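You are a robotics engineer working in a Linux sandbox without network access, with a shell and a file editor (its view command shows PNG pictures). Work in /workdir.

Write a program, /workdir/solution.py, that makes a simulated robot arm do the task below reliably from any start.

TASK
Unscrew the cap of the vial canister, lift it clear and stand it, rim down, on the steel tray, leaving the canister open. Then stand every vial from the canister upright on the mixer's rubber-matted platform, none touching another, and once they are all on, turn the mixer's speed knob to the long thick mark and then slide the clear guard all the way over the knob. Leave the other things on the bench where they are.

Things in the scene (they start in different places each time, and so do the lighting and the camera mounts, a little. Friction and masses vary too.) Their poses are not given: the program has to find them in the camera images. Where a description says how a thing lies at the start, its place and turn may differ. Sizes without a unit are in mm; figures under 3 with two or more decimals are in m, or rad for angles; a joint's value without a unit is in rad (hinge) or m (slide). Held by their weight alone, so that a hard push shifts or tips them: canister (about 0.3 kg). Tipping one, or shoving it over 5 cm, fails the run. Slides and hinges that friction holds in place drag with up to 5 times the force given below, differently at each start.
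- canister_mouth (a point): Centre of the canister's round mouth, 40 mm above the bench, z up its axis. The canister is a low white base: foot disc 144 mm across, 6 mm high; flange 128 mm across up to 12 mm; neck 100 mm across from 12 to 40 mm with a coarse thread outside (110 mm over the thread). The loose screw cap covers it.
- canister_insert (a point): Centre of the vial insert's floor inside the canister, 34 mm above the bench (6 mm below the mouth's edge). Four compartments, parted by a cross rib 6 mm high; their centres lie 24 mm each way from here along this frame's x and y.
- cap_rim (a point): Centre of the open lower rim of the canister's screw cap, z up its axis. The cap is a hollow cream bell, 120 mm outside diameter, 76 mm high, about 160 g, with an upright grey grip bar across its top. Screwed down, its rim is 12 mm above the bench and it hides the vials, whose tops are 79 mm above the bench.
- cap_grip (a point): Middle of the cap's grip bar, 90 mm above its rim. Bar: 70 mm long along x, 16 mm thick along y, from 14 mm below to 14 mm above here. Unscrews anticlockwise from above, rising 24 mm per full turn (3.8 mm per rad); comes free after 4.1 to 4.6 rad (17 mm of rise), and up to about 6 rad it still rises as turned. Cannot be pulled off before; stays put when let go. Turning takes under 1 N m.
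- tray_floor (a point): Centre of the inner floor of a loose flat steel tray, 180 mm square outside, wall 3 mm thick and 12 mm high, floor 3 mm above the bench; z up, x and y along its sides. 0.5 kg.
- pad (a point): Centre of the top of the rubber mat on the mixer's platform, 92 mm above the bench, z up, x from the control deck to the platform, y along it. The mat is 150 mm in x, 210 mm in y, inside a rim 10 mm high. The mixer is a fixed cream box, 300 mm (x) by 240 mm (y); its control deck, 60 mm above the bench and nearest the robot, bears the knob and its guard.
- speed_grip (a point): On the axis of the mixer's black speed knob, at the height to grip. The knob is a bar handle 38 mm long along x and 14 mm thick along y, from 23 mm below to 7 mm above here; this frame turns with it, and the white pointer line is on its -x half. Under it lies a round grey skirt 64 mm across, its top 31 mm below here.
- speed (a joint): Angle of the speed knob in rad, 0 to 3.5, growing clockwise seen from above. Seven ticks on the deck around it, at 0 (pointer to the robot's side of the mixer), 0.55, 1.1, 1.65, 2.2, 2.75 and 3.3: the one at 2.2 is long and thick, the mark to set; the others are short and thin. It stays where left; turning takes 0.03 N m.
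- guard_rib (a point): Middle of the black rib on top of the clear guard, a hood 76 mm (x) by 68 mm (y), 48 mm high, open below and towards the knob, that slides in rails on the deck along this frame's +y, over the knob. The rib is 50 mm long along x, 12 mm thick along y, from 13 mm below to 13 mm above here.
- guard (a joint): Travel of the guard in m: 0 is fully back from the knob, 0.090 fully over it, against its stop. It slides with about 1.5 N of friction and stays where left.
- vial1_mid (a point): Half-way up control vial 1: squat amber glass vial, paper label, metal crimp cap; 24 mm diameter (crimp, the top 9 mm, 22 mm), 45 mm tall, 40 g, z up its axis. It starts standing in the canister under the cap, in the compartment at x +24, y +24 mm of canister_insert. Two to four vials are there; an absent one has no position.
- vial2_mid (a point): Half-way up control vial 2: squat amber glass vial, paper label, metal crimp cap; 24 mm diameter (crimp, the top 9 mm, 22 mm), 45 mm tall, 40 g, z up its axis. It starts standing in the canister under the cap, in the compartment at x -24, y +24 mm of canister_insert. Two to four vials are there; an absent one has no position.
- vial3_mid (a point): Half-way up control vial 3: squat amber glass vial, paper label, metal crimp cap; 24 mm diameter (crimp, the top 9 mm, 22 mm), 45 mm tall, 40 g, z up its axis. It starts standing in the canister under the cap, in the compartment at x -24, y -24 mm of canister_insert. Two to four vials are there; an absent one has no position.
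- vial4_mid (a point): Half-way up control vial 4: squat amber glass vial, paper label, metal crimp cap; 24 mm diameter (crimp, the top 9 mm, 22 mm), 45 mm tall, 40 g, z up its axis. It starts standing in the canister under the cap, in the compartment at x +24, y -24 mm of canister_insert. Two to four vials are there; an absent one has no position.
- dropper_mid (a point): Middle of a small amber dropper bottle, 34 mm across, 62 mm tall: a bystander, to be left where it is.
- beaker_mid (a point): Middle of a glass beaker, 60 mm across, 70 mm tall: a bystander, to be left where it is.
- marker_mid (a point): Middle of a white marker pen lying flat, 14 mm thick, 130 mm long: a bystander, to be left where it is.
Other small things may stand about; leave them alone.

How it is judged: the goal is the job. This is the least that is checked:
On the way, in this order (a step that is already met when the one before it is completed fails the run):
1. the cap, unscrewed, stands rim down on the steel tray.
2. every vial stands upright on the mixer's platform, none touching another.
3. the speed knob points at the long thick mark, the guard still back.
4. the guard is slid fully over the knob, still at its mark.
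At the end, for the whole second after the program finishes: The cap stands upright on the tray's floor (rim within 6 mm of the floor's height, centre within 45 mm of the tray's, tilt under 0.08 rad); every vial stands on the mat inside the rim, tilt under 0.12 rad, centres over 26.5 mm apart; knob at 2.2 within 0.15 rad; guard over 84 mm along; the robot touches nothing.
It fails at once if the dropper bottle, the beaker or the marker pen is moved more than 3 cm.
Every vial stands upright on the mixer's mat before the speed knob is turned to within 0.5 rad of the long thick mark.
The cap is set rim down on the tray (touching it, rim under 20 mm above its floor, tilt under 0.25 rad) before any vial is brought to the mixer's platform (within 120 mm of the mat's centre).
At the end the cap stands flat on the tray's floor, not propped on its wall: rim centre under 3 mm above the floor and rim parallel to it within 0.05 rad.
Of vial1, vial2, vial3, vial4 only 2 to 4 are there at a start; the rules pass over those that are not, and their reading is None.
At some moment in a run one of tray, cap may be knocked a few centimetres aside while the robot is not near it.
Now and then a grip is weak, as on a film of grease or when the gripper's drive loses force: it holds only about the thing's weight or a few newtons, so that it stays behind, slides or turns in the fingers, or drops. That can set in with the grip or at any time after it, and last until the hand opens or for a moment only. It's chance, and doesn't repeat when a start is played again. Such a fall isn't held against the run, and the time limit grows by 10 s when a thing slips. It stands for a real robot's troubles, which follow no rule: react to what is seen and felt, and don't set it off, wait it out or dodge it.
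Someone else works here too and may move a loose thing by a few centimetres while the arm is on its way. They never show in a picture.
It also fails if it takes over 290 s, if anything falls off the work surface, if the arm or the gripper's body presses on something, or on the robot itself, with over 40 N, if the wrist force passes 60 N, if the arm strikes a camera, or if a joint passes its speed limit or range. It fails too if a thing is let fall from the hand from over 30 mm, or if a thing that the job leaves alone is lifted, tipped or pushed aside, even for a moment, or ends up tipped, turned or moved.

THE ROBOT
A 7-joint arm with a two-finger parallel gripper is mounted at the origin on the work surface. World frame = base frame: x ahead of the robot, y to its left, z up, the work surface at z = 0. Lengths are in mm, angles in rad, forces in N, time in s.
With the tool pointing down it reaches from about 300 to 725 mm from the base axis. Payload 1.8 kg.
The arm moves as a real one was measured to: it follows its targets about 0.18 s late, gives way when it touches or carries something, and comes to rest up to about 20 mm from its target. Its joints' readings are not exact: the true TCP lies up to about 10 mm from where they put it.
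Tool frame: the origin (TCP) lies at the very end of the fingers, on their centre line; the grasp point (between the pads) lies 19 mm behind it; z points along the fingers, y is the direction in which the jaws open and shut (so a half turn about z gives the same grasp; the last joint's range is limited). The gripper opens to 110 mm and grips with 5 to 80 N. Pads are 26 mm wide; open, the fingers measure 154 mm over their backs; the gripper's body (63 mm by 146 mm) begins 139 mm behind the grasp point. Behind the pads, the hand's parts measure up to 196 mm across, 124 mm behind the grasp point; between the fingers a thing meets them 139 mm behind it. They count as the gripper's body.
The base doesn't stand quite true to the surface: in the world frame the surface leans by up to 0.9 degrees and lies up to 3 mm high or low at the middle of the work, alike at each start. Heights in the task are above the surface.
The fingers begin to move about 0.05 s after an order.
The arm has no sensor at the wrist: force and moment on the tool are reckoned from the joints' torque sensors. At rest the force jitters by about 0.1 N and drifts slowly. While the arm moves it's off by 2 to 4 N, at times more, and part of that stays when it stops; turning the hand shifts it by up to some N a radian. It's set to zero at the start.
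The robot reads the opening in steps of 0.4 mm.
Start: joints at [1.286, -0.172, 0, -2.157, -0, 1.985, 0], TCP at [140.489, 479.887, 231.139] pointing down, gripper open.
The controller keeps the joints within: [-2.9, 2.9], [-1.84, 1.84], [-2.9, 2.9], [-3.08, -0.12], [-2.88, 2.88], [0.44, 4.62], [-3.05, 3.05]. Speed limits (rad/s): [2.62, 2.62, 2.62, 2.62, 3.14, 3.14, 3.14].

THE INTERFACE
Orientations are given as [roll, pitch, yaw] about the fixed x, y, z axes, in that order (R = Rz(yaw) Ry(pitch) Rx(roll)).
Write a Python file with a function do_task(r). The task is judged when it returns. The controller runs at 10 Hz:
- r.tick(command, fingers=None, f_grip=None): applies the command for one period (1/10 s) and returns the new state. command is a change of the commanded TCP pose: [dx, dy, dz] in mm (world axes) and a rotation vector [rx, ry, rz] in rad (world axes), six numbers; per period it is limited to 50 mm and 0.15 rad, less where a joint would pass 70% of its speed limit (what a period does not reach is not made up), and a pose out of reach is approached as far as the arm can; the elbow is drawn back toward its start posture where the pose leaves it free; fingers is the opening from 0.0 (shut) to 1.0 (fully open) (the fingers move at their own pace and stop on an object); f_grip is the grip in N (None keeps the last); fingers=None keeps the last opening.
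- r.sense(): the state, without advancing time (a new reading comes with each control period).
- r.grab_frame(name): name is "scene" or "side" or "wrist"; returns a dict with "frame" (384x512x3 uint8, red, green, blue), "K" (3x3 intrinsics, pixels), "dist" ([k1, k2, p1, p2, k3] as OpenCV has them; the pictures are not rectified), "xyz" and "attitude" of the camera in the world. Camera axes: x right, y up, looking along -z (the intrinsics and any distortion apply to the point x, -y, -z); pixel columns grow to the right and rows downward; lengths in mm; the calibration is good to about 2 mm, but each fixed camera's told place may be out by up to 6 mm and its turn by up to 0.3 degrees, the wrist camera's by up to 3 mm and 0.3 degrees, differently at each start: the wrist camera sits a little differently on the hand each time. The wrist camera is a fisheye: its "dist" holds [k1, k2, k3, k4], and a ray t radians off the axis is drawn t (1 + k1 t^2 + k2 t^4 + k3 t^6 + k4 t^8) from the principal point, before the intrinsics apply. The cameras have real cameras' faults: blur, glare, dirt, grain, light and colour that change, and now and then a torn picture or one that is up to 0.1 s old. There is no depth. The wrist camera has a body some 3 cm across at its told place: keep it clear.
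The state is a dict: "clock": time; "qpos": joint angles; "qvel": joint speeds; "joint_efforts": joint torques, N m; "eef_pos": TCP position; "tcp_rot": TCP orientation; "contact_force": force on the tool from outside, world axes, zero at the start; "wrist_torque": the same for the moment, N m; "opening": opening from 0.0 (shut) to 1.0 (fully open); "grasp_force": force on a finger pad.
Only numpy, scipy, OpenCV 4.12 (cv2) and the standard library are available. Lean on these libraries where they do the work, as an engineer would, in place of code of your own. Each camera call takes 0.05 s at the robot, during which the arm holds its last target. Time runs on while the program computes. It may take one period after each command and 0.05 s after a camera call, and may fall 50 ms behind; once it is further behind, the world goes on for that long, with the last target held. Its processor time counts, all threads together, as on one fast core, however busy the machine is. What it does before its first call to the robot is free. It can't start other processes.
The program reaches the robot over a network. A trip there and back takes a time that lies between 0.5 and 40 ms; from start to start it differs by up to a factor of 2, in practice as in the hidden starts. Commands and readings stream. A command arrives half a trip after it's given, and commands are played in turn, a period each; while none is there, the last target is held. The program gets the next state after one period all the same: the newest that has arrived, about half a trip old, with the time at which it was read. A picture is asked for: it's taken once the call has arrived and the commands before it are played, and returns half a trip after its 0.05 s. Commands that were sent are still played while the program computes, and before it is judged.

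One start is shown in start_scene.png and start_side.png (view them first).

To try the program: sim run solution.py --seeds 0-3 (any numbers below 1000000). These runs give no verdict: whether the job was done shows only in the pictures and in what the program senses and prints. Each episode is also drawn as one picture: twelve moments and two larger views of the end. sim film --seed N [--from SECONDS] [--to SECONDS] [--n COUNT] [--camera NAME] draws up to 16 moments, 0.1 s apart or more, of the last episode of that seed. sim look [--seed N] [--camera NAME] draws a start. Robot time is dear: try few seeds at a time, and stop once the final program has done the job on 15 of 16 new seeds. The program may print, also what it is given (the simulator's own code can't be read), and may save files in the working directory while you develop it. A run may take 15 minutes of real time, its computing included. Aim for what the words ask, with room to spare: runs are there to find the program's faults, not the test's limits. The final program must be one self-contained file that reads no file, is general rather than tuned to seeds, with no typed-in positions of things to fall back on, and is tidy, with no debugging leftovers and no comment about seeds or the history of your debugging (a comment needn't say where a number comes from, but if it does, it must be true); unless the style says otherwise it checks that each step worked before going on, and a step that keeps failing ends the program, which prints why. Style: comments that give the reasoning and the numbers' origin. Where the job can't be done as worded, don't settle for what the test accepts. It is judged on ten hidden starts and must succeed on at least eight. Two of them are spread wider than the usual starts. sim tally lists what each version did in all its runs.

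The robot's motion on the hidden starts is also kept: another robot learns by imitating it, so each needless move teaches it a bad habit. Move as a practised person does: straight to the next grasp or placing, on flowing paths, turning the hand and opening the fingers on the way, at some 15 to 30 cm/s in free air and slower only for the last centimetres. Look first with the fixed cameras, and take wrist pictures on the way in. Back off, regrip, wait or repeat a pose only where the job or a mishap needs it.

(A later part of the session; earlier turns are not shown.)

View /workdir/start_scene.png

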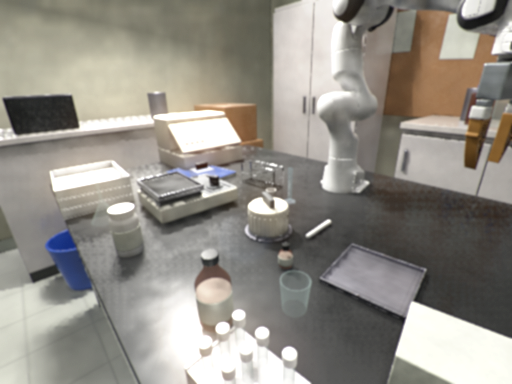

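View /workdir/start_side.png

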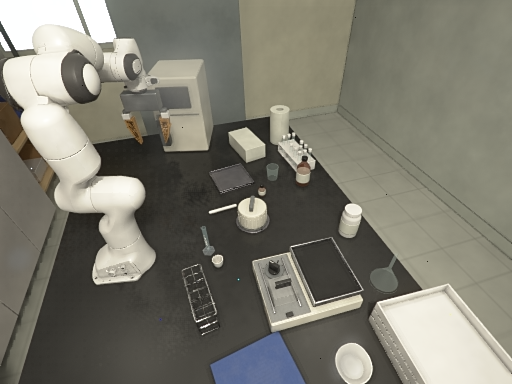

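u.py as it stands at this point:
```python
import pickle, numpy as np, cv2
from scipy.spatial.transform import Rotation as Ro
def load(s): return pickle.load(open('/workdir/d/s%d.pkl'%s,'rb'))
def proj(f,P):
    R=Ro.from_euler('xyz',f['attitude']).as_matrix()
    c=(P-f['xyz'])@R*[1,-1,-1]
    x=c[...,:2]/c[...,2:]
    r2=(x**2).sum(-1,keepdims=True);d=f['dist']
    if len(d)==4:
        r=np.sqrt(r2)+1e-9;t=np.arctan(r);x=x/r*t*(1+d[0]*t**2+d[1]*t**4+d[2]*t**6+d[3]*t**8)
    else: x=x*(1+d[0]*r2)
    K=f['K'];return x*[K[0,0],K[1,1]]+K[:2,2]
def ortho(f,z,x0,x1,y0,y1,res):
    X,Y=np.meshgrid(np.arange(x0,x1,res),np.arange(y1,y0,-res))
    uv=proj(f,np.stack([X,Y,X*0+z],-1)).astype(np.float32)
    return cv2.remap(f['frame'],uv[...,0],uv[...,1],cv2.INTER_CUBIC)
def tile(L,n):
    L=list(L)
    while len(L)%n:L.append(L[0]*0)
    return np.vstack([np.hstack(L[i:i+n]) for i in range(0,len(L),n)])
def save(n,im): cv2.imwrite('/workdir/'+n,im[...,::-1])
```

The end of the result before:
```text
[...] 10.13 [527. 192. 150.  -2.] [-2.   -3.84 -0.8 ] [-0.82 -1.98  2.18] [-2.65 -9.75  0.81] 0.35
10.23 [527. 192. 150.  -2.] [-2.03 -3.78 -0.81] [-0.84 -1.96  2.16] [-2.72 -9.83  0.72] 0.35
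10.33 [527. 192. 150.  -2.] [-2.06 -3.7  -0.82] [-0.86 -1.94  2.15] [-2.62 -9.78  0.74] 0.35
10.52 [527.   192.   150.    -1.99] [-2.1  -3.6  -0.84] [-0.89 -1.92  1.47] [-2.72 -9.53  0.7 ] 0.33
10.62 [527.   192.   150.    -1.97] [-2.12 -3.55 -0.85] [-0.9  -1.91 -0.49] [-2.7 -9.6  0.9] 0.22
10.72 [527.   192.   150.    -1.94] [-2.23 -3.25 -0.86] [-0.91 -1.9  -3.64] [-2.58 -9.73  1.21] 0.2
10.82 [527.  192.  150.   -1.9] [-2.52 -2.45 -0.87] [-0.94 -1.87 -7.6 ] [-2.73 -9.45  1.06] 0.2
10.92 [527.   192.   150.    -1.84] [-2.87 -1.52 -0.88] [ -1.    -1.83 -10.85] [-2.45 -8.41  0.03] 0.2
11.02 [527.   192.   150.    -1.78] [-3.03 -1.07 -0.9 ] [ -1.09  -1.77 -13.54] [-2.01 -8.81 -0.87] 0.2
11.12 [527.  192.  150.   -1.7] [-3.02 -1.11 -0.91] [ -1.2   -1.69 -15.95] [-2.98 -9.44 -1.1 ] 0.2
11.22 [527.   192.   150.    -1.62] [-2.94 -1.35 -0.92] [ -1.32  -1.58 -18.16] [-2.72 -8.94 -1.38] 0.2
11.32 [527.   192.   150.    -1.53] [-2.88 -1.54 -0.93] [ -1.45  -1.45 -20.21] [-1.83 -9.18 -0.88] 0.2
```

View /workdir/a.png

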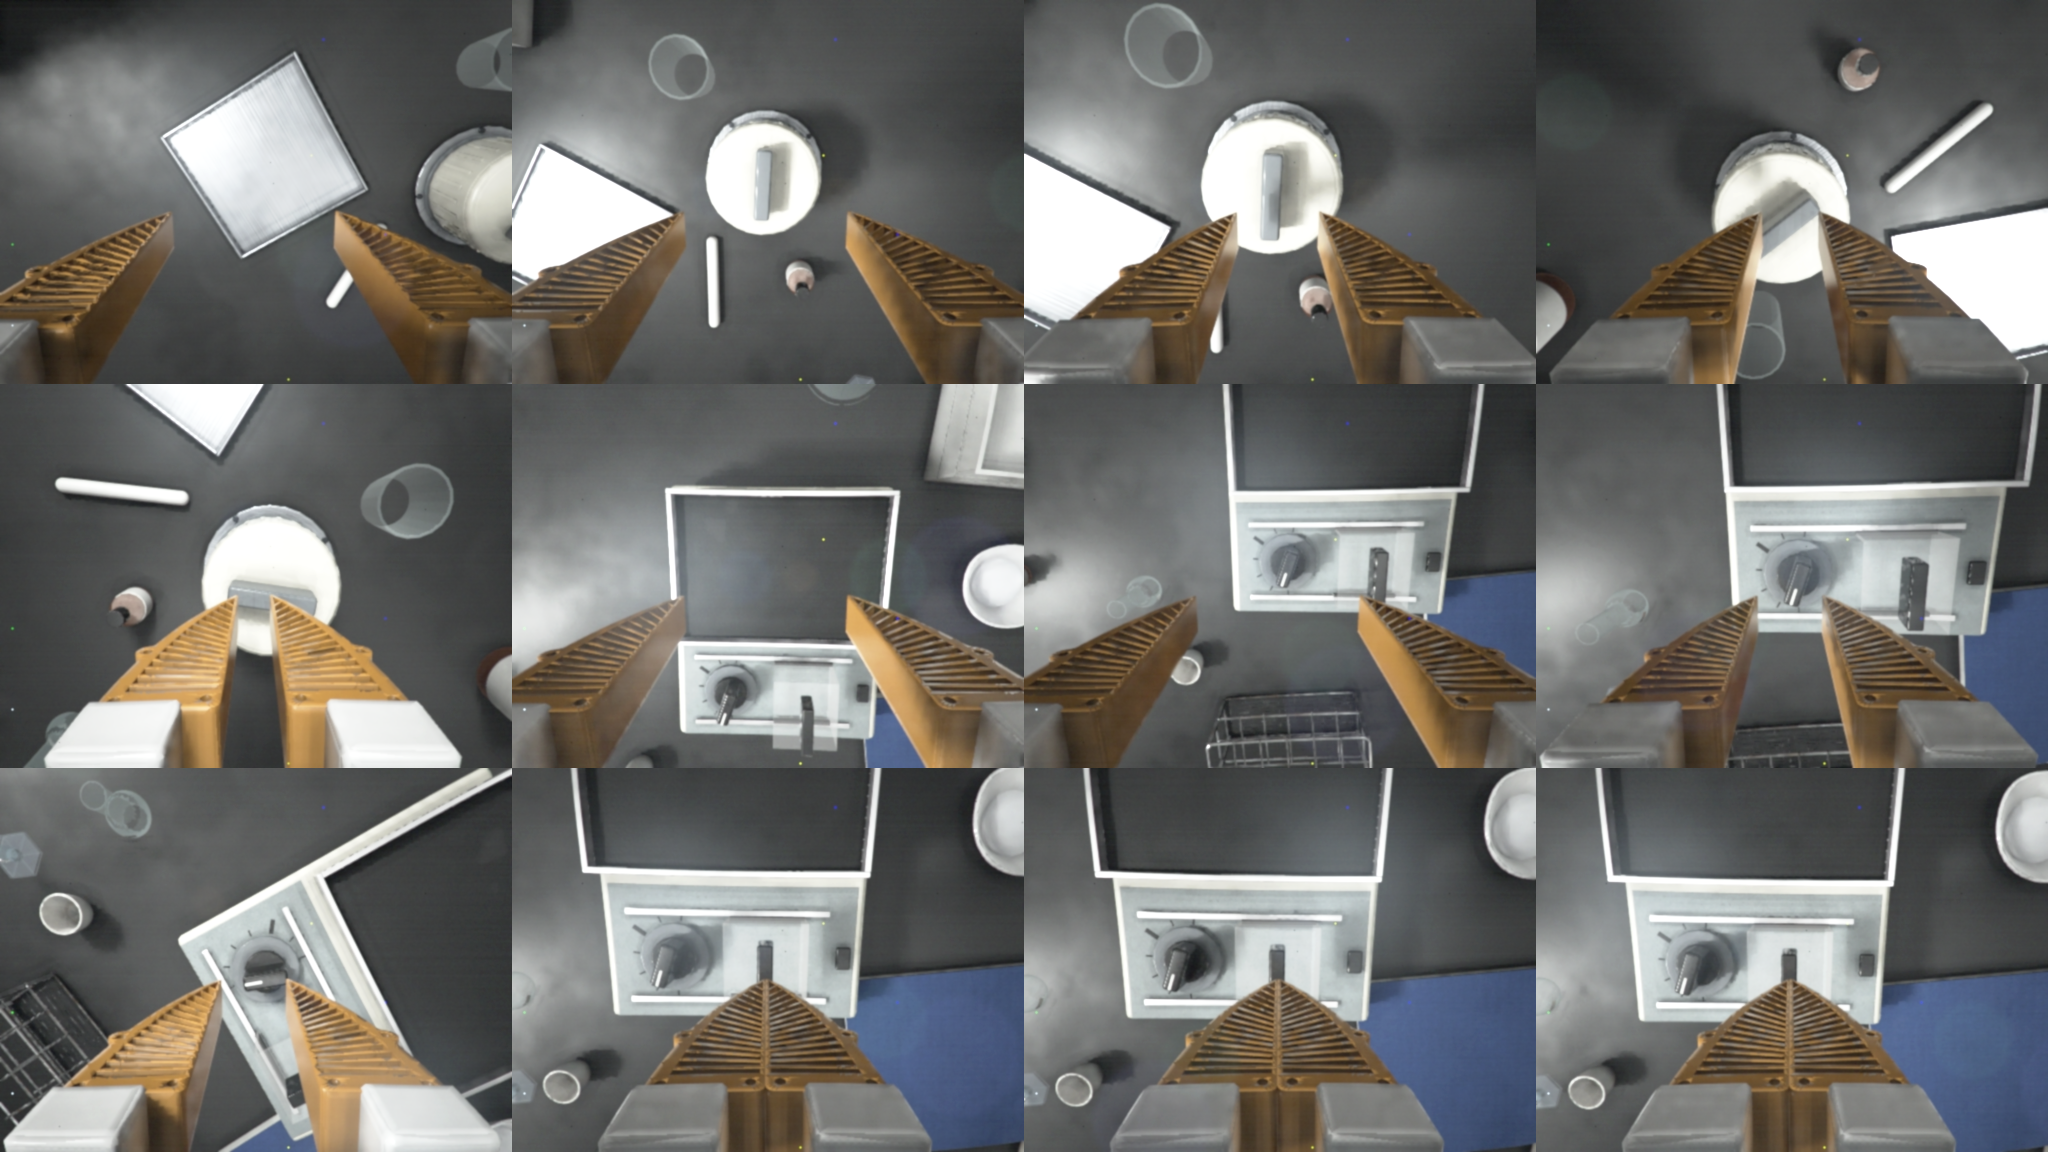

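```bash
cd /workdir; python3 - <<'E'
from u import *
np.set_printoptions(suppress=True,linewidth=200,precision=2)
log,fr=pickle.load(open('d/p1.pkl','rb'))
def g(f,z,x0,y0,w,h,res):
    im=ortho(f,z,x0,x0+w,y0,y0+h,res).copy()
    for x in range(x0,x0+w,20):
        for y in range(y0,y0+h,20): cv2.circle(im,(int((x-x0)/res),int((y0+h-y)/res)),1,(255,0,0),-1)
    return im
save('a.png',tile([g(fr[6],60,380,-440,340,300,.4),g(fr[5],102,380,-440,340,300,.4),g(load(0)['side'][0],60,380,-440,340,300,.4),g(load(0)['side'][0],102,380,-440,340,300,.4)],2))
z=lambda im,x,y:cv2.resize(im[y:y+150,x:x+200],None,fx=4,fy=4,interpolation=cv2.INTER_CUBIC)
save('b.png',tile([z(fr[1]['frame'],155,100),z(fr[7]['frame'],200,110),z(fr[9]['frame'],100,120),z(load(0)['side'][0]['frame'],150,140),z(load(0)['scene'][0]['frame'],250,150),z(fr[5]['frame'],160,234)],2))
for f in fr:
    s=f['s'];R=Ro.from_euler('xyz',s['tcp_rot']).as_matrix()
    print((f['xyz']-s['eef_pos'])@R, s['opening'], proj(f,s['eef_pos']+np.array([[13,-55*s['opening'],0],[13,55*s['opening'],0],[-13,55*s['opening'],0]])@R.T).ravel())
save('c.png',tile([cv2.resize(load(s)['wrist'][0]['frame'][180:290,130:380],None,fx=2,fy=2) for s in range(24)],4))
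E
```

View /workdir/a.png

View /workdir/b.png

View /workdir/c.png

```text
[  77.62    2.97 -221.72] 1.0002533936651583 [169.82 207.88 332.15 207.7  330.38 243.8 ]
[  77.62    3.01 -221.7 ] 1.0002533936651583 [169.81 207.88 332.15 207.7  330.37 243.8 ]
[  77.62    2.92 -221.7 ] 0.5001266968325792 [210.76 207.76 291.62 207.69 290.78 243.64]
[  77.61    2.93 -221.7 ] 0.3504072398190045 [222.82 207.72 279.44 207.67 278.89 243.6 ]
[  77.62    2.93 -221.71] 0.20068778280542984 [234.95 207.73 267.37 207.7  267.11 243.61]
[  77.64    2.96 -221.7 ] 1.0002533936651583 [170.15 208.03 332.49 207.88 330.71 243.99]
[  77.61    2.94 -221.71] 1.0002533936651583 [169.87 207.85 332.2  207.68 330.43 243.78]
[  77.62    2.93 -221.71] 0.4013755656108597 [218.71 207.74 283.58 207.68 282.93 243.62]
[  77.61    2.93 -221.71] 0.4013755656108597 [218.72 207.73 283.59 207.67 282.94 243.6 ]
[  77.56    3.01 -221.71] 0.00318552036199095 [250.8  207.63 251.31 207.63 251.45 243.55]
[  77.62    2.92 -221.71] 0.00318552036199095 [250.92 207.73 251.44 207.72 251.56 243.64]
[  77.62    2.92 -221.71] 0.00318552036199095 [250.92 207.72 251.43 207.72 251.56 243.63]
```

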